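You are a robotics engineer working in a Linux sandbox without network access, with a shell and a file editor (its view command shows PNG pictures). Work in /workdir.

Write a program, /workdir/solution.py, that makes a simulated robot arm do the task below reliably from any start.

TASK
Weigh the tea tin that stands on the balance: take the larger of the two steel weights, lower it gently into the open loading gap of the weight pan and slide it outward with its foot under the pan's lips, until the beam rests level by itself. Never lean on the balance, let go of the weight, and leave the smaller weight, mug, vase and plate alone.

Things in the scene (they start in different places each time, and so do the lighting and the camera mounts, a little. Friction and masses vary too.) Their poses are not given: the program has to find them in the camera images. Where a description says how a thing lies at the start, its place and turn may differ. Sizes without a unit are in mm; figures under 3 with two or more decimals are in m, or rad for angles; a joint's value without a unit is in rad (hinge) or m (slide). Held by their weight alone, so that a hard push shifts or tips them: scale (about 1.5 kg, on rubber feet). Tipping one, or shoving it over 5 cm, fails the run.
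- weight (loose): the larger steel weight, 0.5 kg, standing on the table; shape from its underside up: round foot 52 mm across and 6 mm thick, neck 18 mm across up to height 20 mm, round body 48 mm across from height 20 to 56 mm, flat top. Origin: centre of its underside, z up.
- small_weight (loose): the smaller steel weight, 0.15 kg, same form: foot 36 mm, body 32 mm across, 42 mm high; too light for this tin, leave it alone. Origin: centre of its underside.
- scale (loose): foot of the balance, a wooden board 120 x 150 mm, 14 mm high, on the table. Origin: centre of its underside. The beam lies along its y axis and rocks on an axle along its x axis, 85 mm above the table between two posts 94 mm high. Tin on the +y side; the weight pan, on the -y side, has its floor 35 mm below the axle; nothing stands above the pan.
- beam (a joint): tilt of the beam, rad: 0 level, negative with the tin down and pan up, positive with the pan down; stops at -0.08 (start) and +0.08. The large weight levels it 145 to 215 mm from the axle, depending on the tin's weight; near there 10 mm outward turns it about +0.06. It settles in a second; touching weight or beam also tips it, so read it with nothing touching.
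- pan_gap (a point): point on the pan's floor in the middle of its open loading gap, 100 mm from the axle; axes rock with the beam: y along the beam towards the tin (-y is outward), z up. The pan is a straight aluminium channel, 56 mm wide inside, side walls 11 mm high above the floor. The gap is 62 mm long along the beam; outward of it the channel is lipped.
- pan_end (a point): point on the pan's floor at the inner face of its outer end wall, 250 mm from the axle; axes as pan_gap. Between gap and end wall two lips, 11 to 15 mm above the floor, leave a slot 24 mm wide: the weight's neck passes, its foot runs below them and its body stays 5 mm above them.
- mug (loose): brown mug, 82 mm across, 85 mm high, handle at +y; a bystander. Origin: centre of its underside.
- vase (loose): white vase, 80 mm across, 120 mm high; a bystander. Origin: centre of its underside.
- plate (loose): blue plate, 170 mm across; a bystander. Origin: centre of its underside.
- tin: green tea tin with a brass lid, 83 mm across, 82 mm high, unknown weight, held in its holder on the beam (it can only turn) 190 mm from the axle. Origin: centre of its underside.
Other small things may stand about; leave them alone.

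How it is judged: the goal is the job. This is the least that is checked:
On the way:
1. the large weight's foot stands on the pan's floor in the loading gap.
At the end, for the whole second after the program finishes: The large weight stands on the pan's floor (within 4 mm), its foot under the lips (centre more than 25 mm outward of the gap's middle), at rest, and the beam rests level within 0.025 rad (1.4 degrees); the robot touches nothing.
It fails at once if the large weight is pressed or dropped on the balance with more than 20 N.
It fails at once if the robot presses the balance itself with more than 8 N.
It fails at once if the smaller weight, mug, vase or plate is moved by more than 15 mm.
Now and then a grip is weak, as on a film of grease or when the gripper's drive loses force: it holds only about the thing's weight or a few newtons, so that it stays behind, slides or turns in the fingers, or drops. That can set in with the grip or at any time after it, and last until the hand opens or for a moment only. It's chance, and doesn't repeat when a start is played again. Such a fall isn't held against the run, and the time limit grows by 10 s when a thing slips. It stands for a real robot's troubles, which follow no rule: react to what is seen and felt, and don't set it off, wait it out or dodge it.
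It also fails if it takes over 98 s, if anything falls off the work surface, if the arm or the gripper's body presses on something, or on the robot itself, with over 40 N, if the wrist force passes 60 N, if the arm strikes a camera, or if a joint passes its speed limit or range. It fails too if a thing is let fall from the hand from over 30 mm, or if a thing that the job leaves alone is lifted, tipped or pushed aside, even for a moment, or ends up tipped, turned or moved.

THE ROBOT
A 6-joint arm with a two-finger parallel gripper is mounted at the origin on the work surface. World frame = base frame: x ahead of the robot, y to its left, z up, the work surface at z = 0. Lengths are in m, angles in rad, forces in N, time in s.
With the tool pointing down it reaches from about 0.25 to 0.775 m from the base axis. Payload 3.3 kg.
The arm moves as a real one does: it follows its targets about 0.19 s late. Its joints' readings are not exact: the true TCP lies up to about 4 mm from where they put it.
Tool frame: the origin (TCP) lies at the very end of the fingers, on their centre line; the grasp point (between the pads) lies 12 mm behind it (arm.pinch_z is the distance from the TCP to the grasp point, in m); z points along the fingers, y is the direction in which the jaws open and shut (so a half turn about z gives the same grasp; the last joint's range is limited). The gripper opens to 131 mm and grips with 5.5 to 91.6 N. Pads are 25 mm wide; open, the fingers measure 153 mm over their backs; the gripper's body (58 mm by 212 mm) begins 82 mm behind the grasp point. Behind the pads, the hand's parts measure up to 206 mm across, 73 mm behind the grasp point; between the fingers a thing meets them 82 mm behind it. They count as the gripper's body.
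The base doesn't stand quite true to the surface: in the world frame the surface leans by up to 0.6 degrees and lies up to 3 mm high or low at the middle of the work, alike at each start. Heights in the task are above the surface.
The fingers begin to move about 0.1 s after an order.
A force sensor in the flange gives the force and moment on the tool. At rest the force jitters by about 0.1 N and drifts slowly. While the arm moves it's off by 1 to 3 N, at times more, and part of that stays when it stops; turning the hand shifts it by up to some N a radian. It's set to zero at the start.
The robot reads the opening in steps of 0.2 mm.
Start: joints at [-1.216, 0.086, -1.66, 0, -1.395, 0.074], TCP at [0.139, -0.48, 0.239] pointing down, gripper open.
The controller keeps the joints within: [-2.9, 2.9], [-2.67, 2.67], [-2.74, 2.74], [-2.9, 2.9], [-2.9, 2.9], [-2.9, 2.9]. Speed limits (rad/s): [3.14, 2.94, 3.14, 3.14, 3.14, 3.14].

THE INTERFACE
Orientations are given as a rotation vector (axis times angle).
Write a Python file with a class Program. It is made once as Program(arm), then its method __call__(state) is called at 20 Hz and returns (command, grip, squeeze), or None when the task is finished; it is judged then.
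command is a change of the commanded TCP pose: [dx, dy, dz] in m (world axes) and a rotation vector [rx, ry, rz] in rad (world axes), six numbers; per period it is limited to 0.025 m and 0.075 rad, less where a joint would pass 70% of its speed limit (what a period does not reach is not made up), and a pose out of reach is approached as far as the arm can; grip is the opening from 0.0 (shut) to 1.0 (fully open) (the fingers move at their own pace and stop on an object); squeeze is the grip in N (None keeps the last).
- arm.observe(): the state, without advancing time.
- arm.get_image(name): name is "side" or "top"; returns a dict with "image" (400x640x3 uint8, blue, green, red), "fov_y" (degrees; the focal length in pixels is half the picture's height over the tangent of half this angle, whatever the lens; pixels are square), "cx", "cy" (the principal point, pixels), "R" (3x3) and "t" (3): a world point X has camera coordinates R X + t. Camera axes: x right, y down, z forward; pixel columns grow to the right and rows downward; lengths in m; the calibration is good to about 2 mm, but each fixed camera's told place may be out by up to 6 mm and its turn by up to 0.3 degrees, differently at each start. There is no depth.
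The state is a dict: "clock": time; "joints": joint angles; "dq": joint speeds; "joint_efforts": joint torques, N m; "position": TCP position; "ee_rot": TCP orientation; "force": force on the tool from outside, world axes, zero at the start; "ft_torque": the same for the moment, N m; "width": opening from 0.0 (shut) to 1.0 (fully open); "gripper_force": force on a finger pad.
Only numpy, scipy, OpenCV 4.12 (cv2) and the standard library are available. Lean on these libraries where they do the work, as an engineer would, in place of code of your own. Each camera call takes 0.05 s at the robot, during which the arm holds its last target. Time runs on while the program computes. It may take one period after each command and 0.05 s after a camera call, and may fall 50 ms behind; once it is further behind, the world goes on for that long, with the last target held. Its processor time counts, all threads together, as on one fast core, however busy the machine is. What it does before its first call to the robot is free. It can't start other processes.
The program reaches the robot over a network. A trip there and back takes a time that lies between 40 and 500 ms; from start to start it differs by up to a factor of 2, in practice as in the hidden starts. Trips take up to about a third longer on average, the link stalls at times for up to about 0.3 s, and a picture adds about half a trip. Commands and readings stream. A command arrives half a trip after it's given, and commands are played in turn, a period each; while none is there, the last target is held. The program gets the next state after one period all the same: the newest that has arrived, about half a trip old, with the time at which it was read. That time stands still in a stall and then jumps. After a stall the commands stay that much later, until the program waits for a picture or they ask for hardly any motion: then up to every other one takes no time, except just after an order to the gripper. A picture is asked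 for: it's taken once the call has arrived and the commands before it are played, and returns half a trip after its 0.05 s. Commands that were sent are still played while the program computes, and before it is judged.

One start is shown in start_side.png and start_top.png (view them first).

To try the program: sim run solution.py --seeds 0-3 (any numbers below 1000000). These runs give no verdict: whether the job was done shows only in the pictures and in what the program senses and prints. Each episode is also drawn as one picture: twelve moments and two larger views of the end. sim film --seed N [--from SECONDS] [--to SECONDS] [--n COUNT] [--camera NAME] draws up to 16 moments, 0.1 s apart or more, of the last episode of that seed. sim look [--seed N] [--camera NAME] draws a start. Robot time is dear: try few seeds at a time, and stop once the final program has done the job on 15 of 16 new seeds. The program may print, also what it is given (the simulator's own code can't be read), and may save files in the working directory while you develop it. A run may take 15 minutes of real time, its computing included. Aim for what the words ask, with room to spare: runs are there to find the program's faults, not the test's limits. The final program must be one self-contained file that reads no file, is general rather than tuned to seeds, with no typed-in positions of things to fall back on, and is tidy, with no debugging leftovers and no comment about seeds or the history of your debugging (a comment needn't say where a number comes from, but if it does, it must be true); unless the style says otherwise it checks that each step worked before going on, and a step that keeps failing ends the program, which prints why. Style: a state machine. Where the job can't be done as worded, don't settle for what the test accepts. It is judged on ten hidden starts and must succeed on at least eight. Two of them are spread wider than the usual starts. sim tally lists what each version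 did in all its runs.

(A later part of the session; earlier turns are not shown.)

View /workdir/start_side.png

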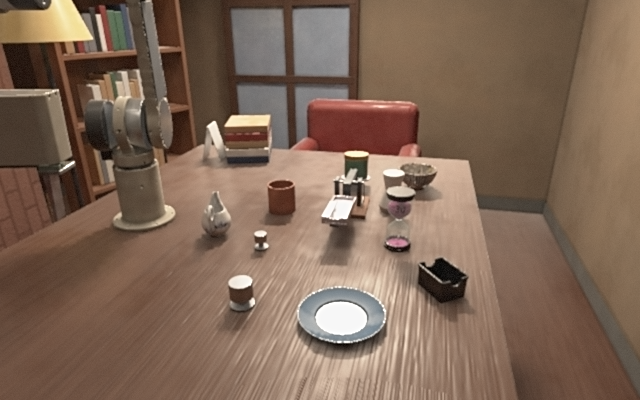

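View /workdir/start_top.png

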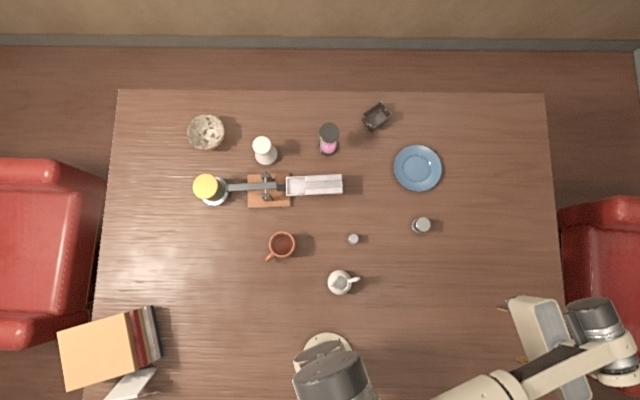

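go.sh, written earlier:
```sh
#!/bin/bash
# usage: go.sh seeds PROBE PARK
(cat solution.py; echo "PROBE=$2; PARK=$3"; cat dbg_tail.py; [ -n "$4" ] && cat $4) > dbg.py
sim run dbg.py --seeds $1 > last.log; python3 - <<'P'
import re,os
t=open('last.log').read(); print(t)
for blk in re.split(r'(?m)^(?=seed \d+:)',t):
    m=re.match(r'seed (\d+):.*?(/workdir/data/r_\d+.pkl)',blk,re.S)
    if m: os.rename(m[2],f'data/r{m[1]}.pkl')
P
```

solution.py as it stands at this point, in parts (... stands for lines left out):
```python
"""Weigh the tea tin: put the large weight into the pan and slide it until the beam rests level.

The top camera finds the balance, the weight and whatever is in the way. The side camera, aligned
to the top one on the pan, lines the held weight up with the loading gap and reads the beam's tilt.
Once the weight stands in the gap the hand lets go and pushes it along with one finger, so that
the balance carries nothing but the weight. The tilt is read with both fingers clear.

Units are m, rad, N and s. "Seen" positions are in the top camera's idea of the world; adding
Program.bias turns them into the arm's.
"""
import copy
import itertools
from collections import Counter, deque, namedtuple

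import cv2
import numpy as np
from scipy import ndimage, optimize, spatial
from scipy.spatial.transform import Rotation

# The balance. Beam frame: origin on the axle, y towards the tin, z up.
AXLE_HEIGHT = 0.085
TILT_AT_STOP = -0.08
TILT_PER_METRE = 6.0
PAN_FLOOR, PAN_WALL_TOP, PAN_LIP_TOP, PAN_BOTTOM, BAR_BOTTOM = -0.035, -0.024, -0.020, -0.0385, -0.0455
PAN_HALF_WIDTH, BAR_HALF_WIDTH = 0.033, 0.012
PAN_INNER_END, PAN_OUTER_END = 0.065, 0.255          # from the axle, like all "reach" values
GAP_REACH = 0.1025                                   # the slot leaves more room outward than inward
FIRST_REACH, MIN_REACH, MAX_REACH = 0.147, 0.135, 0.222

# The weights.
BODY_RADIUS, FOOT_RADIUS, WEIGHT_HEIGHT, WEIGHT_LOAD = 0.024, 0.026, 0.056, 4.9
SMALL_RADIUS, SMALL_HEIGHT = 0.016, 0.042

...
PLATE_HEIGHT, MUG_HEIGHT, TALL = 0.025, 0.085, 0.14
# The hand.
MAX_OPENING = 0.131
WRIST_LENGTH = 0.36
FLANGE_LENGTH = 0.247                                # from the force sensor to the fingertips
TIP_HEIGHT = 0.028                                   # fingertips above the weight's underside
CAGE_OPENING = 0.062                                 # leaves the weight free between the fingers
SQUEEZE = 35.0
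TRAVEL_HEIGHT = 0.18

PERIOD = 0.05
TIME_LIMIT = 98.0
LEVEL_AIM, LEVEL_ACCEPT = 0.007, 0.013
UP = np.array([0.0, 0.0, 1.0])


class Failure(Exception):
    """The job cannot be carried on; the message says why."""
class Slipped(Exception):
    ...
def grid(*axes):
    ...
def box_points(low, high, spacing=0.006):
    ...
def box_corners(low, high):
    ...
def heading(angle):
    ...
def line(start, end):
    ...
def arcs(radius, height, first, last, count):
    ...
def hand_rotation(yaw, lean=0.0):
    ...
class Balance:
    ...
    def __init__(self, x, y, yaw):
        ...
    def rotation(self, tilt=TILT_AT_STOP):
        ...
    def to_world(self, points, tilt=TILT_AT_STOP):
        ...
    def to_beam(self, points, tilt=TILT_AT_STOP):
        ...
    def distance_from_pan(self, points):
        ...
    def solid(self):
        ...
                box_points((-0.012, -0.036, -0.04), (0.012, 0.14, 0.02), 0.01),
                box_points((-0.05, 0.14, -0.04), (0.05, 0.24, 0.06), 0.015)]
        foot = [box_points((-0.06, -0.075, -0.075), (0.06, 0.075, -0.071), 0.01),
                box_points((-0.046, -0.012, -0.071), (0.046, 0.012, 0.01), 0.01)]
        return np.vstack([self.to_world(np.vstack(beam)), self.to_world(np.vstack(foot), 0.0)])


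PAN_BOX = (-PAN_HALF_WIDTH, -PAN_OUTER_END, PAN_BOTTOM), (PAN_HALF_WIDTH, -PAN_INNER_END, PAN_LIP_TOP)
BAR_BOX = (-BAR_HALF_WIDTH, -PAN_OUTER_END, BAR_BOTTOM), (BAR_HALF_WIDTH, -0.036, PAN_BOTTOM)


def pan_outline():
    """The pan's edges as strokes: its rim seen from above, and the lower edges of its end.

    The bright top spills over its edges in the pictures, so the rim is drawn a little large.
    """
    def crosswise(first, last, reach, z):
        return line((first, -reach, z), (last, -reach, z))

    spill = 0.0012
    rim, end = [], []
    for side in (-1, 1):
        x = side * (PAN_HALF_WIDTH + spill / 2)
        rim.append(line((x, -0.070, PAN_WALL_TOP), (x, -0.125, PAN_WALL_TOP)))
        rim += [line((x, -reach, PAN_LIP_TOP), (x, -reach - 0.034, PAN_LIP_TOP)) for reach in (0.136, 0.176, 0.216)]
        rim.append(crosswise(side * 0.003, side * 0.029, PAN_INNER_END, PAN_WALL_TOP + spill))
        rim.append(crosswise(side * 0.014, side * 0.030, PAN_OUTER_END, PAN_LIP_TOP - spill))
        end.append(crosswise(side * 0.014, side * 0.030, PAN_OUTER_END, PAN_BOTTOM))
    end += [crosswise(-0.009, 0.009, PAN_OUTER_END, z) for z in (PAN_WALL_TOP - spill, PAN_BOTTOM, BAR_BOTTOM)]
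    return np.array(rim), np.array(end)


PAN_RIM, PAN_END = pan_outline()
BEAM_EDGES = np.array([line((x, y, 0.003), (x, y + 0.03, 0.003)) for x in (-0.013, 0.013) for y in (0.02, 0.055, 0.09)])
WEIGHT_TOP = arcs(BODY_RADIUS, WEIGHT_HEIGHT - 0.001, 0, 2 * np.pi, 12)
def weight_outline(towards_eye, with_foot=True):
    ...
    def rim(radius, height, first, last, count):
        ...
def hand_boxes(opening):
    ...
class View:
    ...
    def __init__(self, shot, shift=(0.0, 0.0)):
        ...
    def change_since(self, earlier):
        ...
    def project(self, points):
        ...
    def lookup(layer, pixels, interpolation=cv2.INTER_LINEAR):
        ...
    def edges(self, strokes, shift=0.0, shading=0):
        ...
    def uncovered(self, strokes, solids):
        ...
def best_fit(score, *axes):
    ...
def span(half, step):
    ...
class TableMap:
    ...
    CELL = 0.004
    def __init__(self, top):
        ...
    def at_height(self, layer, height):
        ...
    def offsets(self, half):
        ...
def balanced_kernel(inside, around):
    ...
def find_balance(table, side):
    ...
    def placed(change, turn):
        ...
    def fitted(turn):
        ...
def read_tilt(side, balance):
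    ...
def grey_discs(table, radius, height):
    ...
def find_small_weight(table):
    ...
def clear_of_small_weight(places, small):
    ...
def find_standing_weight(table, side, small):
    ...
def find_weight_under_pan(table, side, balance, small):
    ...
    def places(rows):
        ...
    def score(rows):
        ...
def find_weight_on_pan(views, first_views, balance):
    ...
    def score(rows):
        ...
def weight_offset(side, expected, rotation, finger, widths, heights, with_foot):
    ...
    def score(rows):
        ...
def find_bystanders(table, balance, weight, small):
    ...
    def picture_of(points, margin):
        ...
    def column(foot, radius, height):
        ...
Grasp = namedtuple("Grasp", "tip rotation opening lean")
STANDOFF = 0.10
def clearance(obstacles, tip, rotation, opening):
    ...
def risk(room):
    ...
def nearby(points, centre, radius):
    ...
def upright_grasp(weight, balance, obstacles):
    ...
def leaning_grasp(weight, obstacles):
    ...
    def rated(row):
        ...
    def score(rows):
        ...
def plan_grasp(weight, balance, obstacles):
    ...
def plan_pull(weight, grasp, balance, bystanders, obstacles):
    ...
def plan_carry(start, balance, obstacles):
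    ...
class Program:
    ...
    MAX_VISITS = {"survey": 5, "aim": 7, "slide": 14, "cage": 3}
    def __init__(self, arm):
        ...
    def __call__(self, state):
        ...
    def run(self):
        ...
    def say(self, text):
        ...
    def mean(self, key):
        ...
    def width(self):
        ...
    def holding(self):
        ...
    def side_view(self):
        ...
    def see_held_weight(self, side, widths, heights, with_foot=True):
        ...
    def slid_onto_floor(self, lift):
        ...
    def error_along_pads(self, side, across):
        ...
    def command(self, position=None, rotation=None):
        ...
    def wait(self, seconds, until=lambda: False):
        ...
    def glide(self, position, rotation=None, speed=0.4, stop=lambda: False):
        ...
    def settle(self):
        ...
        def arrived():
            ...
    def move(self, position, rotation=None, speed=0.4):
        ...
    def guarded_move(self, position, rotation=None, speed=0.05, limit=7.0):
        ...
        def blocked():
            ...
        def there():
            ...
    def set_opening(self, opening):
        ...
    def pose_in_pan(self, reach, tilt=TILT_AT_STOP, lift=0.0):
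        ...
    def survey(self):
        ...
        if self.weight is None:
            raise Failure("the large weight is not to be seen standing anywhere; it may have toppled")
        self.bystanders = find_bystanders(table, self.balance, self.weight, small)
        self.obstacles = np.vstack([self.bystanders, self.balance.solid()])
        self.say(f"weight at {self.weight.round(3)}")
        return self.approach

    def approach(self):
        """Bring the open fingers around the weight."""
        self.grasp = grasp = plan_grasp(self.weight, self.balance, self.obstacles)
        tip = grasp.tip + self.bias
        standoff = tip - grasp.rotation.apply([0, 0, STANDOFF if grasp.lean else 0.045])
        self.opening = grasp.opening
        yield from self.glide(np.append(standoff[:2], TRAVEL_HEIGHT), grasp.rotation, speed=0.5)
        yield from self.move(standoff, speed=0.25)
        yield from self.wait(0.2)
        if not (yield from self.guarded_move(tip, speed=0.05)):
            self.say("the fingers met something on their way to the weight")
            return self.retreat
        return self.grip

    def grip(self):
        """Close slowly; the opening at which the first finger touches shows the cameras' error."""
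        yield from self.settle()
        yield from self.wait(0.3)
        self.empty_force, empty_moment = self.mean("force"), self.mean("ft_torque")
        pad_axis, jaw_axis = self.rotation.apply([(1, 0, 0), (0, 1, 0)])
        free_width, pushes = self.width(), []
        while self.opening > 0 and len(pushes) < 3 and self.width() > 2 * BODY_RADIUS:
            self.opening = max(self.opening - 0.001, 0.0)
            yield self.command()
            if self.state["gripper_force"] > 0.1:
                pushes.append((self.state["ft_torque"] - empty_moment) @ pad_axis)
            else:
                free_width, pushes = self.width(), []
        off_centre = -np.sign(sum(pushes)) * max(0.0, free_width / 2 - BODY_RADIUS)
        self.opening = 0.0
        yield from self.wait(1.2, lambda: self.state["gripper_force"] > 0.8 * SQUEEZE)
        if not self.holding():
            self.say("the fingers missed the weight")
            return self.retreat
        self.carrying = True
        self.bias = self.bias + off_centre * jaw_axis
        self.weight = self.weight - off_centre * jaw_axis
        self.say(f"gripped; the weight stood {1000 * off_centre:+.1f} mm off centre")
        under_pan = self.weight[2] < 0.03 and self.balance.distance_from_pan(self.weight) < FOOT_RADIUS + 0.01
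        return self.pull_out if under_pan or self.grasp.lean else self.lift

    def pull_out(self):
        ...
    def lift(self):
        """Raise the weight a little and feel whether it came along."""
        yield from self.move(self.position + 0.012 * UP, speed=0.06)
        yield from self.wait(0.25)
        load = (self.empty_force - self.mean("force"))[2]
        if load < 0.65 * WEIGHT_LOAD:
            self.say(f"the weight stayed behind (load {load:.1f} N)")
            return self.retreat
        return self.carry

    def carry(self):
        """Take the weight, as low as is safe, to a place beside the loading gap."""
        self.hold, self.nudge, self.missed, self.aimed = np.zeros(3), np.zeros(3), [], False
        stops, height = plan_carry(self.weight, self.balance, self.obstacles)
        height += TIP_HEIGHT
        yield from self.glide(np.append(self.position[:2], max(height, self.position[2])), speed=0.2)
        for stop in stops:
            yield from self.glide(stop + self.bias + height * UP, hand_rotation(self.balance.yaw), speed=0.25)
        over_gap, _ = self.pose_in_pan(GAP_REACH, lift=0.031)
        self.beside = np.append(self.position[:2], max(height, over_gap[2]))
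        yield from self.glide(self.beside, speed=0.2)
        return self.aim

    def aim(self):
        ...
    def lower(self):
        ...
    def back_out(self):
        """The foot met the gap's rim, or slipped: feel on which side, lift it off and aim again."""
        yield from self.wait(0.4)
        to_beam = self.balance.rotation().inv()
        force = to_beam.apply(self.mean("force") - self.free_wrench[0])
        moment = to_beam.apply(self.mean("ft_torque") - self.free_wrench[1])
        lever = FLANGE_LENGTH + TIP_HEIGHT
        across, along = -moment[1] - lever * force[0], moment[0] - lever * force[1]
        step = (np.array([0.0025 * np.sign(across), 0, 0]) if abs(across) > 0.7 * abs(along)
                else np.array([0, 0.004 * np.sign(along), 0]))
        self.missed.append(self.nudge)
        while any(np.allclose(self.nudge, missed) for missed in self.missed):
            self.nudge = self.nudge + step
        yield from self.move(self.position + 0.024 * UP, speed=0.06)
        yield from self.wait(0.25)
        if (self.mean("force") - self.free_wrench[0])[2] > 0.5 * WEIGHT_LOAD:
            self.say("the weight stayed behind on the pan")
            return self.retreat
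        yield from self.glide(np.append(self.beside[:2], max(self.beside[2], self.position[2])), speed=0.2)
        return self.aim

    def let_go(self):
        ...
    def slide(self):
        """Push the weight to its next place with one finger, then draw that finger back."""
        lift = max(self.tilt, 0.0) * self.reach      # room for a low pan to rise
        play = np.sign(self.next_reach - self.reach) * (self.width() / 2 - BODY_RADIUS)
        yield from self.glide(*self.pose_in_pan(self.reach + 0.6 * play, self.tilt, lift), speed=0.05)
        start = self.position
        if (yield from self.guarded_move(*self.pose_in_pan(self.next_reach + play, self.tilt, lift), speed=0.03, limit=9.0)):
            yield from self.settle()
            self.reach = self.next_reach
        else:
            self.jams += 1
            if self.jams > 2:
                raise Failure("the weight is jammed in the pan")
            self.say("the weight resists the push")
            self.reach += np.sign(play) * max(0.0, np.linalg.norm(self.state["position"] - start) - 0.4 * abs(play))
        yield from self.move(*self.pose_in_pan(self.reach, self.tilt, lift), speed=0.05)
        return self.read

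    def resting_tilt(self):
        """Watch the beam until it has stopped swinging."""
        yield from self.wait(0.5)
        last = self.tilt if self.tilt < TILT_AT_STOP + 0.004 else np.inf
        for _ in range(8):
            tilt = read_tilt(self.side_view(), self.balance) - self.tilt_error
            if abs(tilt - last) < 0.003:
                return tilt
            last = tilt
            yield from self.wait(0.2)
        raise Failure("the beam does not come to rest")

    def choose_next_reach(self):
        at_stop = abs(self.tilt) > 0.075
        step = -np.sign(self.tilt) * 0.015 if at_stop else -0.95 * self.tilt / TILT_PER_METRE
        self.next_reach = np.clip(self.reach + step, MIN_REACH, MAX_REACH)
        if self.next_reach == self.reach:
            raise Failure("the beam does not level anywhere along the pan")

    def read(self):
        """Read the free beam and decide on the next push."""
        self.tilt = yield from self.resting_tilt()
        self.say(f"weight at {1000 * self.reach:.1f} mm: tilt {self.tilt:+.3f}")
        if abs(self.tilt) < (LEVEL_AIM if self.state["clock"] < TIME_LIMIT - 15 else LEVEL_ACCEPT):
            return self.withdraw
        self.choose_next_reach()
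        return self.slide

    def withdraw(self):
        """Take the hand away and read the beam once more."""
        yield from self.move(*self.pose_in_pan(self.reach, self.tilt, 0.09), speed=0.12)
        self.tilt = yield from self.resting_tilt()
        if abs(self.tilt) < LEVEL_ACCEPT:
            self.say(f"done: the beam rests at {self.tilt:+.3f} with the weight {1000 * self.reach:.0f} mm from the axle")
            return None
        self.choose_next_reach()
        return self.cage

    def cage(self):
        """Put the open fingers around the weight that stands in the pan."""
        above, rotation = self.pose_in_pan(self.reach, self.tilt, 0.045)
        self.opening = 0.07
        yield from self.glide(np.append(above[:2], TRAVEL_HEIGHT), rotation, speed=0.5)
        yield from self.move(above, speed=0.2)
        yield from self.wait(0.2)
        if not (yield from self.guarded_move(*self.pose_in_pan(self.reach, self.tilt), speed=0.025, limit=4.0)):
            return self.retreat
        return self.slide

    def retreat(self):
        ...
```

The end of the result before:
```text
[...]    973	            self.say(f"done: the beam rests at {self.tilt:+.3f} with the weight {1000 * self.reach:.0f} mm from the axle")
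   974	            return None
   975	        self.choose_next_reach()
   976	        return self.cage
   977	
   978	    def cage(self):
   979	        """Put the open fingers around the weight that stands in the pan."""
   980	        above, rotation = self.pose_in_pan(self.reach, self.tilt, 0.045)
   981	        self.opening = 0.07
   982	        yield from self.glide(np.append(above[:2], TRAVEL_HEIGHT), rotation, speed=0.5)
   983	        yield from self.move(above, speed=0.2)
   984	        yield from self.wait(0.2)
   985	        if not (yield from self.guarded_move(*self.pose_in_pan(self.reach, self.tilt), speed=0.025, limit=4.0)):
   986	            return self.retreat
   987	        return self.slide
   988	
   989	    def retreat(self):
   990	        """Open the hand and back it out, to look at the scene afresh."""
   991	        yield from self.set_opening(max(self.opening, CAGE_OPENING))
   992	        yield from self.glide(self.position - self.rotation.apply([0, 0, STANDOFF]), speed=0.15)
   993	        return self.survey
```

```bash
cd /workdir; sed -n 293,520p solution.py
```

```bash
cd /workdir; sed -n 520,750p solution.py
```

```text
        across, along = np.abs(offsets @ heading(yaw)[:2]), np.abs(offsets @ heading(yaw + np.pi / 2)[:2])
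        pan = (across < PAN_HALF_WIDTH) & (along < half_length)
        border = (across < PAN_HALF_WIDTH + 0.014) & (along < half_length + 0.014) & ~pan
        match = cv2.filter2D(grey, -1, balanced_kernel(pan, border))
        matches.append((match.max(), yaw, match.argmax()))
    quality, yaw, cell = max(matches)
    if quality < 0.45:
        raise Failure("the balance's pan is not to be seen")
    centre = table.cells.reshape(-1, 3)[cell]

    def placed(change, turn):
        axle = centre + middle * heading(turn + change[2] + np.pi / 2)
        return Balance(axle[0] + change[0], axle[1] + change[1], turn + change[2])

    def fitted(turn):
        strokes = np.concatenate([PAN_RIM, BEAM_EDGES])
        change, top_quality = best_fit(
            lambda rows: table.top.edges(np.array([placed(row, turn).to_world(strokes) for row in rows])).mean(-1),
            span(0.004, 0.002), span(0.004, 0.002), span(0.045, 0.015))
        balance = placed(change, turn)
        outline = balance.to_world(np.concatenate([PAN_RIM, PAN_END]))
        shift, side_quality = best_fit(lambda rows: side.edges(outline, rows[:, None, None]).mean(-1),
                                       span(10, 1), span(10, 1))
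        return top_quality + side_quality, balance, shift

    return max(fitted(yaw), fitted(yaw - np.pi), key=lambda fit: fit[0])[1:]

def read_tilt(side, balance):
    """The beam's tilt, from the outer part of the pan."""
    strokes = np.concatenate([PAN_RIM[PAN_RIM[:, 0, 1] < -0.17], PAN_END])
    tilt, _ = best_fit(lambda rows: side.edges(np.array([balance.to_world(strokes, row[0]) for row in rows])).mean(-1),
                       span(0.092, 0.004))
    return tilt[0]


def grey_discs(table, radius, height):
    """Foot points of grey discs of this size and height, each with the strength of its weak edges."""
    distance = np.linalg.norm(table.offsets(0.04), axis=-1)
    kernel = balanced_kernel((distance > radius - 0.009) & (distance < radius - 0.002),
                             (distance > radius + 0.004) & (distance < radius + 0.012))
    match = cv2.filter2D(table.at_height(table.grey, height), -1, kernel)
    peaks = (match == ndimage.maximum_filter(match, 7)) & (match > 0.3)
    ring = arcs(radius, height - 0.001, 0, 2 * np.pi, 12)
    for start in table.cells[peaks][np.argsort(-match[peaks])[:5]]:
        change, _ = best_fit(lambda rows: table.top.edges(ring + start + (rows @ np.eye(2, 3))[:, None, None]).mean(-1),
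                             span(0.004, 0.002), span(0.004, 0.002))
        centre = start + np.append(change, 0.0)
        yield centre, np.sort(table.top.edges(ring + centre))[:4].mean()


def find_small_weight(table):
    """Foot point of the small weight, or None."""
    centre, quality = max(grey_discs(table, SMALL_RADIUS, SMALL_HEIGHT), key=lambda disc: disc[1], default=(None, 0))
    return centre if quality > 4.5 else None


def clear_of_small_weight(places, small):
    return True if small is None else np.linalg.norm(places - small, axis=-1) > 0.038


def find_standing_weight(table, side, small):
    """Foot point of the large weight where it stands free on the table, or None."""
    found = [(0.0, None)]
    for centre, top_quality in grey_discs(table, BODY_RADIUS, WEIGHT_HEIGHT):
        outline, shading = weight_outline(side.eye - centre)
        shifts = grid(span(4, 0.7), span(4, 0.7)).reshape(-1, 1, 1, 2)
        side_quality = side.edges(outline + centre, shifts, shading).mean(-1).max()
        found.append(((top_quality + side_quality / 2) * clear_of_small_weight(centre, small), centre))
    quality, centre = max(found, key=lambda item: item[0])
    return centre if quality > 7.0 else None

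def find_weight_under_pan(table, side, balance, small):
    """Foot point of a weight that the pan hides wholly or partly from above, or None."""
    top = table.top
    pan = [balance.to_world(box_corners(*box)) for box in (PAN_BOX, BAR_BOX)]
    outlines = (side, weight_outline(side.eye - balance.axle)[0]), (top, WEIGHT_TOP)

    def places(rows):
        return balance.to_world(np.column_stack([rows, np.full(len(rows), -AXLE_HEIGHT)]), 0.0)

    def score(rows):
        feet = places(rows)
        total, count = 0.0, 0
        for view, outline in outlines:
            strokes = outline + feet[:, None, None]
            visible = view.uncovered(strokes, pan)
            total, count = total + (view.edges(strokes) * visible).sum(-1), count + visible.sum(-1)
        face = WEIGHT_TOP * (0.8, 0.8, 1) + feet[:, None, None]
        wood_instead = (top.uncovered(face, pan) * (top.lookup(table.grey, top.project(face)).mean(-1) < 0.35)).sum(-1)
        across, reach = np.abs(rows[:, 0]), -rows[:, 1]
        fits_under = (reach > 0.20) | ((across > 0.028) & (reach > 0.11))
        possible = fits_under & (balance.distance_from_pan(feet) < 0.035) & clear_of_small_weight(feet, small)
        return (total / (count + 3) - 0.4 * wood_instead) * possible

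    place, quality = best_fit(score, span(0.066, 0.003), np.arange(-0.29, -0.10, 0.004))
    return places(place[None])[0] if quality > 3.0 else None


def find_weight_on_pan(views, first_views, balance):
    """Where, in the beam's frame, a weight stands in or on the loading gap, or None.

    Only edges count that the first pictures, of the empty pan, did not have.
    """
    changes = [view.change_since(first) for view, first in zip(views, first_views)]
    towards_eye = balance.rotation().inv().apply(views[1].eye - balance.axle)
    outlines = (WEIGHT_TOP, 0), weight_outline(towards_eye, with_foot=False)

    def score(rows):
        total = 0.0
        for view, change, (outline, shading) in zip(views, changes, outlines):
            strokes = balance.to_world(outline + rows[:, None, None])
            total = total + np.minimum(view.edges(strokes, shading=shading), change.edges(strokes)).mean(-1)
        return total

    place, quality = best_fit(score, span(0.024, 0.003), span(0.021, 0.003) - GAP_REACH,
                              PAN_FLOOR + np.arange(0, 0.017, 0.004))
    return place if quality > 6.0 else None


def weight_offset(side, expected, rotation, finger, widths, heights, with_foot):
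    """How far across the beam and how far up a held weight is from `expected`, and how well it shows."""
    outline, shading = weight_outline(rotation.inv().apply(side.eye - expected), with_foot)
    outline = outline @ rotation.as_matrix().T + expected
    visible = side.uncovered(outline, [finger])
    directions = rotation.apply([(1, 0, 0), (0, 0, 1)])

    def score(rows):
        return side.edges(outline[visible] + (rows @ directions)[:, None, None], shading=shading[visible]).mean(-1)

    offset, quality = best_fit(score, widths, heights)
    return np.clip(offset, (widths[0], heights[0]), (widths[-1], heights[-1])), quality


def find_bystanders(table, balance, weight, small):
    """Points that fill everything on the table but the balance and the large weight."""
    top = table.top
    wood = cv2.medianBlur(np.clip(table.warmth * 100, 0, 255).astype(np.uint8), 81) / 100
    unlike_wood = ndimage.binary_opening(table.warmth < 0.6 * wood, np.ones((2, 2)))

    def picture_of(points, margin):
        mask = np.zeros_like(unlike_wood)
        columns, rows = np.round(top.project(points)).astype(int).T
        mask[rows.clip(0, len(mask) - 1), columns.clip(0, mask.shape[1] - 1)] = True
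        return ndimage.binary_dilation(mask, iterations=margin)

    def column(foot, radius, height):
        points = box_points((-radius, -radius, 0), (radius, radius, height), 0.004)
        return points[np.hypot(points[:, 0], points[:, 1]) <= radius] + foot

    known = picture_of(balance.solid(), 4) | picture_of(column(weight, FOOT_RADIUS, WEIGHT_HEIGHT), 2)
    points = []
    if small is not None:
        points.append(column(small, SMALL_RADIUS + 0.001, SMALL_HEIGHT))
        known |= picture_of(points[0], 3)
    blue = ndimage.binary_opening(table.warmth < -0.1, iterations=2)
    plate = ndimage.binary_fill_holes(ndimage.binary_dilation(ndimage.binary_closing(blue, iterations=3)))
    # Only the mug's inside stands out from the wood; the margin takes in its wall and handle.
    red = ndimage.binary_opening((table.redness > 1.45) & ~known, iterations=3)
    mug = ndimage.distance_transform_edt(~red) <= 9
    other = unlike_wood & ~known & ~mug & ~ndimage.binary_dilation(plate, iterations=3)
    for mask, height in ((plate, PLATE_HEIGHT), (mug, MUG_HEIGHT), (other, TALL)):
        footprint = table.at_height(mask, height / 2) > 0.5
        outline = footprint & ~ndimage.binary_erosion(footprint)
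        points.append(table.cells[::2, ::2][footprint[::2, ::2]] + height * UP)
        points += [table.cells[outline] + z * UP for z in np.arange(height, 0, -0.015)]
    return np.vstack(points)


# ---------------------------------------------------------------------------------- planning

Grasp = namedtuple("Grasp", "tip rotation opening lean")
STANDOFF = 0.10


def clearance(obstacles, tip, rotation, opening):
    """The least distance from the hand to the obstacle points and to the table."""
    matrix = rotation.as_matrix()
    local = (obstacles - tip) @ matrix
    least = np.inf
    for low, high in hand_boxes(opening):
        outside = local - np.clip(local, low, high)
        lowest = tip[2] + np.minimum(matrix[2] * low, matrix[2] * high).sum()
        least = min(least, lowest + 0.005, np.sqrt(np.einsum("ij,ij->i", outside, outside).min(initial=1.0)))
    return least


def risk(room):
    """A cost for passing things closely, on the scale of the cameras' errors."""
    return np.exp(-max(room, 0.0) / 0.005)


def nearby(points, centre, radius):
    return points[np.linalg.norm((points - centre)[:, :2], axis=1) < radius]


def upright_grasp(weight, balance, obstacles):
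    """The best grasp from above, and its room; jaws near the beam's line are preferred."""
    obstacles = nearby(obstacles, weight, 0.14)
    options = []
    for turn, opening in itertools.product(np.radians(span(90, 10)), (0.09, 0.076, 0.068, 0.062)):
        grasp = Grasp(weight + TIP_HEIGHT * UP, hand_rotation(balance.yaw + turn), opening, 0.0)
        room = min(clearance(obstacles, *grasp[:3]), opening / 2 - BODY_RADIUS)
        options.append((risk(room) + 0.08 * abs(turn), grasp, room))
    return min(options, key=lambda option: option[0])[1:]


def leaning_grasp(weight, obstacles):
    """The roomiest grasp with the fingers reaching in at a slant, and its room."""
    around = nearby(obstacles, weight, 0.25)
    outward = weight[:2] / np.linalg.norm(weight[:2])

    def rated(row):
        yaw, lean, height = np.clip(row, (-np.inf, 0.2, 0.021), (np.inf, 1.35, 0.036))
        back = np.sin(lean) * heading(yaw) + np.cos(lean) * UP
        half_turns = round(yaw / np.pi)              # the same grasp, with the last joint within its range
        rotation = hand_rotation(yaw - half_turns * np.pi, -lean if half_turns % 2 else lean)
        grasp = Grasp(weight + height * UP - 0.007 * back, rotation, 0.076, lean)
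        wrist_reach = np.linalg.norm((grasp.tip + (WRIST_LENGTH + STANDOFF) * back)[:2])
        if back[:2] @ outward < -0.5 or not 0.3 < wrist_reach < 0.74:
            return grasp, -1.0
        room = min(clearance(around, *grasp[:3]), 0.014)
        if room > 0.002:
            way_in = [0 * back, STANDOFF / 2 * back] + [STANDOFF * back + z * UP for z in (0.0, 0.03, 0.06)]
            room = min(room, *(clearance(obstacles, grasp.tip + stop, rotation, grasp.opening) for stop in way_in))
        return grasp, room

    def score(rows):
        return [1000 * room - grasp.lean + 50 * grasp.tip[2] for grasp, room in map(rated, rows)]
```

```text
        return [1000 * room - grasp.lean + 50 * grasp.tip[2] for grasp, room in map(rated, rows)]

    return rated(best_fit(score, np.radians(np.arange(-180, 180, 15)), np.radians(np.arange(30, 76, 15)), (0.023, 0.032))[0])


def plan_grasp(weight, balance, obstacles):
    grasp, room = upright_grasp(weight, balance, obstacles)
    if room < 0.0065:
        grasp, room = max((grasp, room + 0.002), leaning_grasp(weight, obstacles), key=lambda option: option[1])
    if room < 0.003:
        raise Failure("there is no room for the fingers around the weight")
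    return grasp


def plan_pull(weight, grasp, balance, bystanders, obstacles):
    """The level move that brings the gripped weight out from under the pan."""
    obstacles = nearby(obstacles, weight, 0.35)
    enough = 0.06 if grasp.lean else 0.04            # a leaning hand must come back from above
    options = [(np.inf, 0.0, None)]
    for angle in np.radians(np.arange(-180, 1, 15)):
        room = np.inf
        for length in np.arange(0.01, 0.15, 0.01):
            move = length * heading(balance.yaw + angle)
            weight_room = np.linalg.norm((bystanders - weight - move)[:, :2], axis=1).min(initial=1.0) - FOOT_RADIUS
            room = min(room, weight_room, clearance(obstacles, grasp.tip + move, grasp.rotation, 2 * BODY_RADIUS))
            distance = balance.distance_from_pan(weight + move)
            if distance >= 0.04:
                options.append((risk(room) + risk(weight_room / 3) + length + 0.05 * (distance < enough), room, move))
            if distance >= enough or room <= 0:
                break
    _, room, move = min(options, key=lambda option: option[0])
    if room < 0.002:
        raise Failure("there is no room to pull the weight out from under the pan")
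    return move


def plan_carry(start, balance, obstacles):
    """The lowest way for the weight to a place beside the gap, with clear table below if possible.

    Returns the points to pass and the height of the weight's underside.
    """
    outward, side = heading(balance.yaw - np.pi / 2), np.sign(balance.to_beam(start)[0])
    options = []
    for reach in (0.112, 0.135, 0.16):
        end = balance.to_world([side * 0.082, -reach, -AXLE_HEIGHT], 0.0)
        below = np.linalg.norm((obstacles - end)[:, :2], axis=1).min()
        for stops in ([end], [end + 0.19 * outward, end]):
            way = np.vstack([np.linspace(a, b, 20) for a, b in zip([start] + stops, stops)])
            distance = spatial.cKDTree(way[:, :2]).query(obstacles[:, :2], distance_upper_bound=0.125)[0]
            under_weight = obstacles[distance < 0.043, 2].max(initial=0.0)
            under_hand = obstacles[distance < 0.125, 2].max(initial=0.0) - TIP_HEIGHT - 0.085
            height = max(under_weight, under_hand, start[2]) + 0.018
            options.append((height + 0.4 * reach + 0.02 * len(stops) + 0.04 * (below < 0.036), stops, height))
    return min(options, key=lambda option: option[0])[1:]


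# ---------------------------------------------------------------------------------- the program

class Program:
    """A state machine. Each state is a generator that yields commands and returns the next state."""

    MAX_VISITS = {"survey": 5, "aim": 7, "slide": 14, "cage": 3}

    def __init__(self, arm):
        self.arm = arm
        self.state = arm.observe()
        self.recent = deque(maxlen=5)
        self.position, self.rotation = self.state["position"].copy(), Rotation.from_rotvec(self.state["ee_rot"])
        self.park = self.position.copy(), self.rotation
        self.opening = MAX_OPENING
        self.visits = Counter()

        self.balance = self.side_shift = self.bias = self.tilt_error = None
        self.first_views = self.weight = self.bystanders = self.obstacles = self.grasp = None
        self.empty_force = self.free_wrench = None   # readings before taking and before lowering the weight
        self.beside = None                           # where the hand waits beside the gap
        self.hold = np.zeros(3)                      # the weight's place in the hand, less the nominal one
        self.nudge, self.missed = np.zeros(3), []    # correction of the aim, and those that failed
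        self.carrying = self.aimed = False
        self.jams = 0
        self.tilt = TILT_AT_STOP
        self.reach = self.next_reach = GAP_REACH
        self.machine = self.run()

    def __call__(self, state):
        self.state = state
        self.recent.append(state)
        return next(self.machine, None)

    def run(self):
        step = self.survey
        try:
            while step is not None:
                name = step.__name__
                self.visits[name] += 1
                if self.visits[name] > self.MAX_VISITS.get(name, np.inf):
                    raise Failure(f"the step '{name}' keeps failing")
                try:
                    step = yield from step()
                except Slipped:
                    self.say("the weight slipped out of the fingers")
                    step = self.retreat
        except Failure as failure:
            self.say(f"giving up: {failure}")

    def say(self, text):
        print(f"{self.state['clock']:5.1f} s  {text}")

    # ---- senses

    def mean(self, key):
        return np.mean([state[key] for state in self.recent], axis=0)

    def width(self):
        return self.state["width"] * MAX_OPENING

    def holding(self):
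        return abs(self.width() - 2 * BODY_RADIUS) < 0.006

    def side_view(self):
        return View(self.arm.get_image("side"), self.side_shift)

    def see_held_weight(self, side, widths, heights, with_foot=True):
        """Search these offsets from its nominal place in the hand for the weight."""
        tip = self.state["position"] - self.bias
        underside = tip + self.rotation.apply([0, 0, TIP_HEIGHT])
        finger = box_corners((-0.0125, BODY_RADIUS, -0.085), (0.0125, BODY_RADIUS + 0.007, 0.0))
        upright = self.rotation * hand_rotation(0.0).inv()
        return weight_offset(side, underside, upright, tip + self.rotation.apply(finger), widths, heights, with_foot)

    def slid_onto_floor(self, lift):
        """After an early touch: does the weight clearly show on the floor, rather than on the rim?"""
        side = self.side_view()
        on_floor, on_rim = (self.see_held_weight(side, self.hold[0] + span(0.002, 0.001), height + span(0.002, 0.001), False)[1]
                            for height in (self.hold[2] - lift, self.hold[2]))
        return on_floor > on_rim + 1.0

    def error_along_pads(self, side, across):
        """The part of the cameras' error that the fingers could not feel when they closed.

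        It left the weight off the pads' middle, which shows once the hand has turned.
        """
        pads_then, pads_now = self.grasp.rotation.apply([1, 0, 0]), self.rotation.apply([1, 0, 0])
        sideways = np.cross(self.position - side.eye, UP)
        gain = 1 - (sideways @ pads_then) / (sideways @ pads_now)
        return across * gain / (gain ** 2 + 0.25) * pads_then

    # ---- motions

    def command(self, position=None, rotation=None):
        if self.carrying and not self.holding():
            raise Slipped
        position = self.position if position is None else position
        rotation = self.rotation if rotation is None else rotation
        change = np.concatenate([position - self.position, (rotation * self.rotation.inv()).as_rotvec()])
        self.position, self.rotation = position, rotation
        return change, self.opening / MAX_OPENING, SQUEEZE

    def wait(self, seconds, until=lambda: False):
        end = self.state["clock"] + seconds
        while self.state["clock"] < end and not until():
            yield self.command()
        return until()

    def glide(self, position, rotation=None, speed=0.4, stop=lambda: False):
        """Send a smooth straight move that peaks at `speed`. False if `stop` cut it short."""
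        start, start_rotation = self.position, self.rotation
        turn = np.zeros(3) if rotation is None else (rotation * start_rotation.inv()).as_rotvec()
        distance = np.linalg.norm(position - start)
        acceleration = 0.7 if self.carrying else 1.2
        duration = max(1.5 * distance / speed, 1.5 * np.linalg.norm(turn) / 1.2, np.sqrt(6 * distance / acceleration), 0.2)
        for phase in np.linspace(0, 1, int(duration / PERIOD) + 2)[1:]:
            if stop():
                return False
            share = phase * phase * (3 - 2 * phase)
            yield self.command(start + share * (position - start), Rotation.from_rotvec(share * turn) * start_rotation)
        return True

    def settle(self):
        """Wait until the arm stands at its target."""
        def arrived():
            return (np.linalg.norm(self.state["position"] - self.position) < 0.002
                    and np.abs(self.state["dq"]).max() < 0.015)

        yield from self.wait(2.5, arrived)
        if np.linalg.norm(self.state["position"] - self.position) > 0.005:
            raise Failure("the arm does not reach its target")

    def move(self, position, rotation=None, speed=0.4):
        yield from self.glide(position, rotation, speed)
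        yield from self.settle()

    def guarded_move(self, position, rotation=None, speed=0.05, limit=7.0):
        """A move that backs off, and returns False, if it meets more force than `limit`."""
        start, start_force = self.position, self.mean("force")

        def blocked():
            return np.linalg.norm(self.state["force"] - start_force) > limit

        def there():
            return np.linalg.norm(self.state["position"] - position) < 0.002

        if (yield from self.glide(position, rotation, speed, blocked)):
            yield from self.wait(1.5, lambda: blocked() or there())
            if not blocked():
                return True
        way_back = start - position
        yield from self.glide(self.state["position"] + 0.007 * way_back / np.linalg.norm(way_back))
        return False

    def set_opening(self, opening):
        self.opening, self.carrying = opening, False
        if not (yield from self.wait(2.5, lambda: abs(self.width() - opening) < 0.002)):
            raise Failure("the fingers do not open")

    def pose_in_pan(self, reach, tilt=TILT_AT_STOP, lift=0.0):
        """The hand's pose, jaws along the beam, around a weight `lift` above the pan's floor."""
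        tip = np.array([0.0, -reach, PAN_FLOOR + TIP_HEIGHT + lift]) - self.hold - self.nudge
        return self.balance.to_world(tip, tilt) + self.bias, self.balance.rotation(tilt) * hand_rotation(0.0)

    # ---- states

    def survey(self):
        """Find the balance, the weight and the bystanders, with the arm out of the picture."""
        if self.visits["survey"] > 1:
            yield from self.glide(self.position + max(0.0, TRAVEL_HEIGHT - self.position[2]) * UP)
            yield from self.move(*self.park, speed=0.5)
        top, shot = View(self.arm.get_image("top")), self.arm.get_image("side")
        table = TableMap(top)
        if self.balance is None:
            self.balance, self.side_shift = find_balance(table, View(shot))
```

```bash
cd /workdir; python3 - <<'E'
import re
s=open('solution.py').read()
def between(a,b,new):
    global s
    i=s.index(a); j=s.index(b,i); s=s[:i]+new+s[j:]
def rep(a,b):
    global s
    assert s.count(a)==1,(a,s.count(a)); s=s.replace(a,b)
s=re.sub(r'\n\n(def |class )',r'\n\n\n\1',s); s=re.sub(r'\n{4,}','\n\n\n',s); s=re.sub(r'(# -{20,} [a-z ]+)\n\n\n',r'\1\n\n',s)
rep('''Units are m, rad, N and s. "Seen" positions are in the top camera's idea of the world; adding
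Program.bias turns them into the arm's.
''','''States:  locate -> survey -> approach -> grip -> lift -> carry -> aim -> lower -> let_go
         -> slide <-> read -> withdraw.
Detours: pull_out (the weight stands under the pan), back_out (its foot met the gap's rim),
         retreat (it was lost: look again), cage (it already stands in the pan).

Units are m, rad, N and s. Positions of things are as the top camera sees them; adding
Program.bias turns them into the arm's.
''')
rep("TRAVEL_HEIGHT = 0.18\n","TRAVEL_HEIGHT = 0.18\nTEST_LIFT = 0.035                                    # a weight that stays behind leaves the fingers\nSTANDOFF = 0.10                                      # the hand's straight run towards and from a grasp\n")
rep('opening lean")\nSTANDOFF = 0.10\n','opening lean")\n')
between("PAN_BOX = (","def pan_outline","")
rep("GAP_REACH = 0.1025","PAN_BOX = (-PAN_HALF_WIDTH, -PAN_OUTER_END, PAN_BOTTOM), (PAN_HALF_WIDTH, -PAN_INNER_END, PAN_LIP_TOP)\nBAR_BOX = (-BAR_HALF_WIDTH, -PAN_OUTER_END, BAR_BOTTOM), (BAR_HALF_WIDTH, -0.036, PAN_BOTTOM)\nGAP_REACH = 0.1025")
rep("TILT_PER_METRE = 6.0\n","TILT_PER_METRE = 6.0                                 # of the weight's travel, near level\n")
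rep('''    return rated(best_fit(score, np.radians(np.arange(-180, 180, 15)), np.radians(np.arange(30, 76, 15)), (0.023, 0.032))[0])''','''    best, _ = best_fit(score, np.radians(np.arange(-180, 180, 15)), np.radians(np.arange(30, 76, 15)), (0.023, 0.032))
    return rated(best)''')
rep("def plan_grasp(weight, balance, obstacles):\n",'def plan_grasp(weight, balance, obstacles):\n    """From above where there is room for that, else at a slant."""\n')
rep("            height = max(under_weight, under_hand, start[2]) + 0.018\n","            height = max(max(under_weight, under_hand) + 0.018, start[2] + TEST_LIFT)\n")
rep("if quality > 6.0 else","if quality > 7.0 else")
rep('''        return View(self.arm.get_image("side"), self.side_shift)
''','''        shot = self.arm.get_image("side")
        self.state = self.arm.observe()
        return View(shot, self.side_shift)
''')
between("        side = self.side_view()\n        on_floor, on_rim","        return on_floor >",'''        side, around = self.side_view(), span(0.002, 0.001)
        _, on_floor = self.see_held_weight(side, self.hold[0] + around, self.hold[2] - lift + around, with_foot=False)
        _, on_rim = self.see_held_weight(side, self.hold[0] + around, self.hold[2] + around, with_foot=False)
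''')
rep("        duration = max(1.5 * distance / speed, 1.5 * np.linalg.norm(turn) / 1.2, np.sqrt(6 * distance / acceleration), 0.2)\n","        duration = max(1.5 * distance / speed, np.sqrt(6 * distance / acceleration), 1.25 * np.linalg.norm(turn), 0.2)\n")
rep("step = self.survey","step = self.locate")
rep('{"survey": 5, "aim": 7,','{"survey": 5, "aim": 8, "back_out": 5,')
rep("        self.first_views = self.weight = self.bystanders","        self.first_views = self.views = None         # top and side pictures: at the start, and the latest\n        self.weight = self.bystanders")
between("    def survey(self):","    def approach(self):",'''    def locate(self):
        """Find the balance, and align the two cameras on its raised pan."""
        yield self.command()
        top, shot = View(self.arm.get_image("top")), self.arm.get_image("side")
        self.balance, self.side_shift = find_balance(TableMap(top), View(shot))
        side = View(shot, self.side_shift)
        self.first_views = self.views = top, side
        self.tilt_error = read_tilt(side, self.balance) - TILT_AT_STOP
        if abs(self.tilt_error) > 0.02:
            raise Failure("the two cameras do not agree about the balance")
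        # The cameras are equally good, so the truth is taken to lie halfway between them.
        metres_per_pixel = np.linalg.norm(self.balance.axle - side.eye) / side.focal
        self.bias = 0.5 * self.side_shift[0] * metres_per_pixel * side.R[0] * (1, 1, 0)
        self.say(f"balance at {self.balance.axle[:2].round(3)}, turned {self.balance.yaw:+.2f}")
        return self.survey

    def survey(self):
        """Find the weight and the bystanders, with the arm out of the pictures."""
        on_pan = None
        if self.visits["survey"] > 1:
            yield from self.glide(self.position + max(0.0, TRAVEL_HEIGHT - self.position[2]) * UP)
            yield from self.move(*self.park, speed=0.5)
            self.views = View(self.arm.get_image("top")), self.side_view()
            on_pan = find_weight_on_pan(self.views, self.first_views, self.balance)
        if on_pan is not None and abs(on_pan[0]) < 0.004 and on_pan[2] < PAN_FLOOR + 0.005:
            self.say("the weight stands in the loading gap")
            self.hold, self.nudge = np.zeros(3), np.zeros(3)
            self.tilt, self.reach, self.next_reach = TILT_AT_STOP, -on_pan[1], FIRST_REACH
            return self.cage
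        table, side = TableMap(self.views[0]), self.views[1]
        small = find_small_weight(table)
        self.weight = find_standing_weight(table, side, small) if on_pan is None else self.balance.to_world(on_pan)
        if self.weight is None:
            self.weight = find_weight_under_pan(table, side, self.balance, small)
        if self.weight is None:
            raise Failure("the large weight is not to be seen standing anywhere; it may have toppled")
        self.bystanders = find_bystanders(table, self.balance, self.weight, small)
        self.obstacles = np.vstack([self.bystanders, self.balance.solid()])
        self.say(f"weight at {self.weight.round(3)}")
        return self.approach

''')
between("        free_width, pushes = self.width(), []\n        while","        self.opening = 0.0\n        yield from self.wait(1.2",'''        free_width = touch_width = self.width()
        pushes = []
        while self.opening > 0 and len(pushes) < 3 and self.width() > 2 * BODY_RADIUS:
            self.opening = max(self.opening - 0.001, 0.0)
            yield self.command()
            if not pushes:
                free_width, touch_width = touch_width, self.width()
            if self.state["gripper_force"] > 0.1:
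                pushes.append((self.state["ft_torque"] - empty_moment) @ pad_axis)
''')
rep("        self.carrying = True\n","        self.carrying = True\n        off_centre = -np.sign(sum(pushes)) * max(0.0, (free_width + touch_width) / 2 - self.width()) / 2\n")
rep("self.move(self.position + 0.012 * UP, speed=0.06)","self.move(self.position + TEST_LIFT * UP, speed=0.06)")
rep("Raise the weight a little and feel","Raise the weight and feel")
rep("self.move(self.position + 0.024 * UP, speed=0.06)","self.move(self.position + TEST_LIFT * UP, speed=0.06)")
rep("        yield from self.glide(np.append(self.position[:2], max(height, self.position[2])), speed=0.2)","        yield from self.glide(np.append(self.position[:2], height), speed=0.2)")
rep('''        start = self.position
        if (yield from self.guarded_move(*self.pose_in_pan(self.next_reach + play, self.tilt, lift), speed=0.03, limit=9.0)):''','''        start = self.position
        end, rotation = self.pose_in_pan(self.next_reach + play, self.tilt, lift)
        if (yield from self.guarded_move(end, rotation, speed=0.03, limit=9.0)):''')
rep('''self.say(f"done: the beam rests at {self.tilt:+.3f} with the weight {1000 * self.reach:.0f} mm from the axle")''','''self.say(f"done: the beam rests at {self.tilt:+.3f} with the weight {1000 * self.reach:.0f} mm out")''')
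rep("        step = (np.array([0.0025 * np.sign(across), 0, 0]) if abs(across) > 0.7 * abs(along)\n                else np.array([0, 0.004 * np.sign(along), 0]))",
"        step = (np.array([np.copysign(0.0025, across), 0, 0]) if abs(across) > 0.7 * abs(along)\n                else np.array([0, np.copysign(0.004, along), 0]))")
rep("""        yield from self.wait(0.4)
        to_beam""","""        self.say("the foot is not on the floor; lifting it off")
        yield from self.wait(0.4)
        to_beam""")
# helpers of the tilt loop belong with the senses and motions, not among the states
i=s.index("    def resting_tilt"); j=s.index("    def read(self)"); blk=s[i:j]; s=s[:i]+s[j:]
blk=blk.replace("    def choose_next_reach(self):\n",'    def choose_next_reach(self):\n        """A beam on a stop only tells which way to go; a free one also how far."""\n').replace("self.tilt < TILT_AT_STOP + 0.004 else np.inf","self.tilt < TILT_AT_STOP + 0.004 else np.inf    # still on its stop: one look will do")
rep("    # ---- states\n","    # ---- levelling\n\n"+blk+"    # ---- states\n")
open('solution.py','w').write(s)
E
awk 'length>120{print FILENAME": "FNR}' solution.py; python3 -m pyflakes solution.py 2>&1 | head -5
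cat > inj3.py <<'E'

_Q=Program
class Program(_Q):
    def pose_in_pan(s,reach,tilt=TILT_AT_STOP,lift=0.):
        p,r=super().pose_in_pan(reach,tilt,lift)
        k=int(s.balance.axle[0]*1e3)
        off={523:(.004,0,0),522:(.004,0,0),567:(-.004,0,0),586:(0,.008,0),601:(0,-.010,0),600:(0,-.010,0)}[k]
        return p+s.balance.rotation().apply(off),r
    def back_out(s):
        n=yield from super().back_out(); print('nudge',s.nudge); return n
    def read(s):
        yield s.command()
E
./go.sh 40-43 False False inj3.py; ./go.sh 47,72 True False
```

```text
seed 40: ran (45.89 s, 0.27 s of it while the program computed)
  peaks (forces smoothed over 0.04 s; joint_speed as a share of its limit): {'wrist_N': 6.04, 'joint_speed': 0.24}
  printed:
      0.0 s  balance at [0.523 0.087], turned -0.12
      0.0 s  weight at [ 0.407 -0.256  0.   ]
      8.5 s  gripped; the weight stood -2.3 mm off centre
     13.4 s  the weight hangs -1.0 mm across and -0.7 mm up in the hand
     17.6 s  touched down +11.2 mm from where the floor should be
     17.9 s  the foot is not on the floor; lifting it off
    nudge [0.0025 0.     0.    ]
     21.6 s  the weight hangs -1.8 mm across and -1.1 mm up in the hand
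     26.7 s  touched down +9.4 mm from where the floor should be
     26.9 s  the foot is not on the floor; lifting it off
    nudge [0.005 0.    0.   ]
     30.8 s  the weight hangs -1.3 mm across and -0.6 mm up in the hand
     40.1 s  touched down +0.5 mm from where the floor should be
    /workdir/data/r_221416760355.pkl
seed 41: ran (39.07 s, 0.27 s of it while the program computed)
  peaks (forces smoothed over 0.04 s; joint_speed as a share of its limit): {'wrist_N': 6.02, 'joint_speed': 0.21}
  printed:
      0.0 s  balance at [0.567 0.208], turned +0.26
      0.0 s  weight at [ 0.505 -0.332  0.   ]
      9.4 s  gripped; the weight stood +4.2 mm off centre
     15.5 s  the weight hangs +1.9 mm across and +0.2 mm up in the hand
     19.9 s  touched down +11.2 mm from where the floor should be
     20.2 s  the foot is not on the floor; lifting it off
    nudge [-0.0025  0.      0.    ]
     24.1 s  the weight hangs +1.4 mm across and +0.9 mm up in the hand
     33.0 s  touched down +1.4 mm from where the floor should be
    /workdir/data/r_221392212917.pkl
seed 42: ran (40.26 s, 0.29 s of it while the program computed)
  peaks (forces smoothed over 0.04 s; joint_speed as a share of its limit): {'wrist_N': 7.07, 'joint_speed': 0.31}
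  printed:
      0.0 s  balance at [0.586 0.205], turned +0.19
      0.0 s  weight at [ 0.542 -0.107  0.   ]
      9.2 s  gripped; the weight stood -4.7 mm off centre
     14.2 s  the weight hangs +1.3 mm across and -1.5 mm up in the hand
     18.9 s  touched down +10.1 mm from where the floor should be
     19.3 s  the foot is not on the floor; lifting it off
    nudge [0.    0.004 0.   ]
     23.3 s  the weight hangs +0.7 mm across and -2.0 mm up in the hand
     34.0 s  touched down -1.1 mm from where the floor should be
    /workdir/data/r_221397669849.pkl
seed 43: ran (44.3 s, 0.26 s of it while the program computed)
  peaks (forces smoothed over 0.04 s; joint_speed as a share of its limit): {'wrist_N': 7.51, 'joint_speed': 0.24}
  printed:
      0.0 s  balance at [0.601 0.006], turned +0.26
      0.0 s  weight at [ 0.441 -0.169  0.   ]
      9.3 s  gripped; the weight stood -0.9 mm off centre
     13.9 s  the weight hangs +1.2 mm across and -1.2 mm up in the hand
     17.4 s  touched down +15.4 mm from where the floor should be
     17.9 s  the foot is not on the floor; lifting it off
    nudge [-0.0025  0.      0.    ]
     21.9 s  the weight hangs +2.1 mm across and -0.5 mm up in the hand
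     25.1 s  touched down +16.6 mm from where the floor should be
     25.5 s  the foot is not on the floor; lifting it off
    nudge [-0.0025 -0.004   0.    ]
     29.4 s  the weight hangs +1.9 mm across and -0.5 mm up in the hand
     38.0 s  touched down +1.9 mm from where the floor should be
    /workdir/data/r_221409702248.pkl
seed 40 drawn, picture: /workdir/pics/film_104_40.png
seed 41 drawn, picture: /workdir/pics/film_104_41.png
seed 42 drawn, picture: /workdir/pics/film_104_42.png
seed 43 drawn, picture: /workdir/pics/film_104_43.png
4 run

seed 47: ran (58.18 s, 0.29 s of it while the program computed)
  peaks (forces smoothed over 0.04 s; joint_speed as a share of its limit): {'wrist_N': 8.17, 'joint_speed': 0.36}
  printed:
      0.0 s  balance at [0.483 0.19 ], turned -0.10
      0.0 s  weight at [ 0.45  -0.123  0.   ]
      9.8 s  gripped; the weight stood -0.4 mm off centre
     15.9 s  the weight hangs +0.2 mm across and +3.8 mm up in the hand
     22.6 s  touched down +3.9 mm from where the floor should be
    PROBE room +x 2.7 -x 1.2 inward 1.0 => off across -0.8 along 6.5
     37.3 s  weight at 147.0 mm: tilt -0.085
     40.3 s  weight at 162.0 mm: tilt -0.085
     43.4 s  weight at 177.0 mm: tilt -0.087
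     46.4 s  weight at 192.0 mm: tilt -0.086
     50.2 s  weight at 207.0 mm: tilt -0.049
     54.0 s  weight at 214.7 mm: tilt +0.000
     56.8 s  done: the beam rests at +0.001 with the weight 215 mm out
    /workdir/data/r_221535139196.pkl
seed 72: ran (87.24 s, 1.33 s of it while the program computed)
  peaks (forces smoothed over 0.04 s; joint_speed as a share of its limit): {'wrist_N': 16.43, 'joint_speed': 0.43}
  printed:
      0.0 s  balance at [0.568 0.098], turned -0.10
      0.0 s  weight at [ 0.545 -0.125  0.   ]
     11.1 s  gripped; the weight stood -9.7 mm off centre
     11.1 s  pulling the weight 110 mm out from under the pan
     21.8 s  weight at [ 0.446 -0.116  0.   ]
     30.1 s  gripped; the weight stood +4.5 mm off centre
     31.1 s  the weight slipped out of the fingers
     36.0 s  weight at [ 0.446 -0.112  0.   ]
     44.0 s  gripped; the weight stood -0.6 mm off centre
     48.6 s  the weight hangs +1.6 mm across and -2.1 mm up in the hand
     58.6 s  touched down -0.5 mm from where the floor should be
    PROBE room +x 3.0 -x 0.9 inward 0.1 => off across -1.0 along 7.4
     71.5 s  weight at 147.0 mm: tilt -0.075
     75.3 s  weight at 162.0 mm: tilt -0.075
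     79.5 s  weight at 173.9 mm: tilt -0.037
     82.8 s  weight at 179.7 mm: tilt -0.003
     85.8 s  done: the beam rests at -0.004 with the weight 180 mm out
    /workdir/data/r_221608963801.pkl
seed 47 drawn, picture: /workdir/pics/film_106_47.png
seed 72 drawn, picture: /workdir/pics/film_106_72.png
2 run
```

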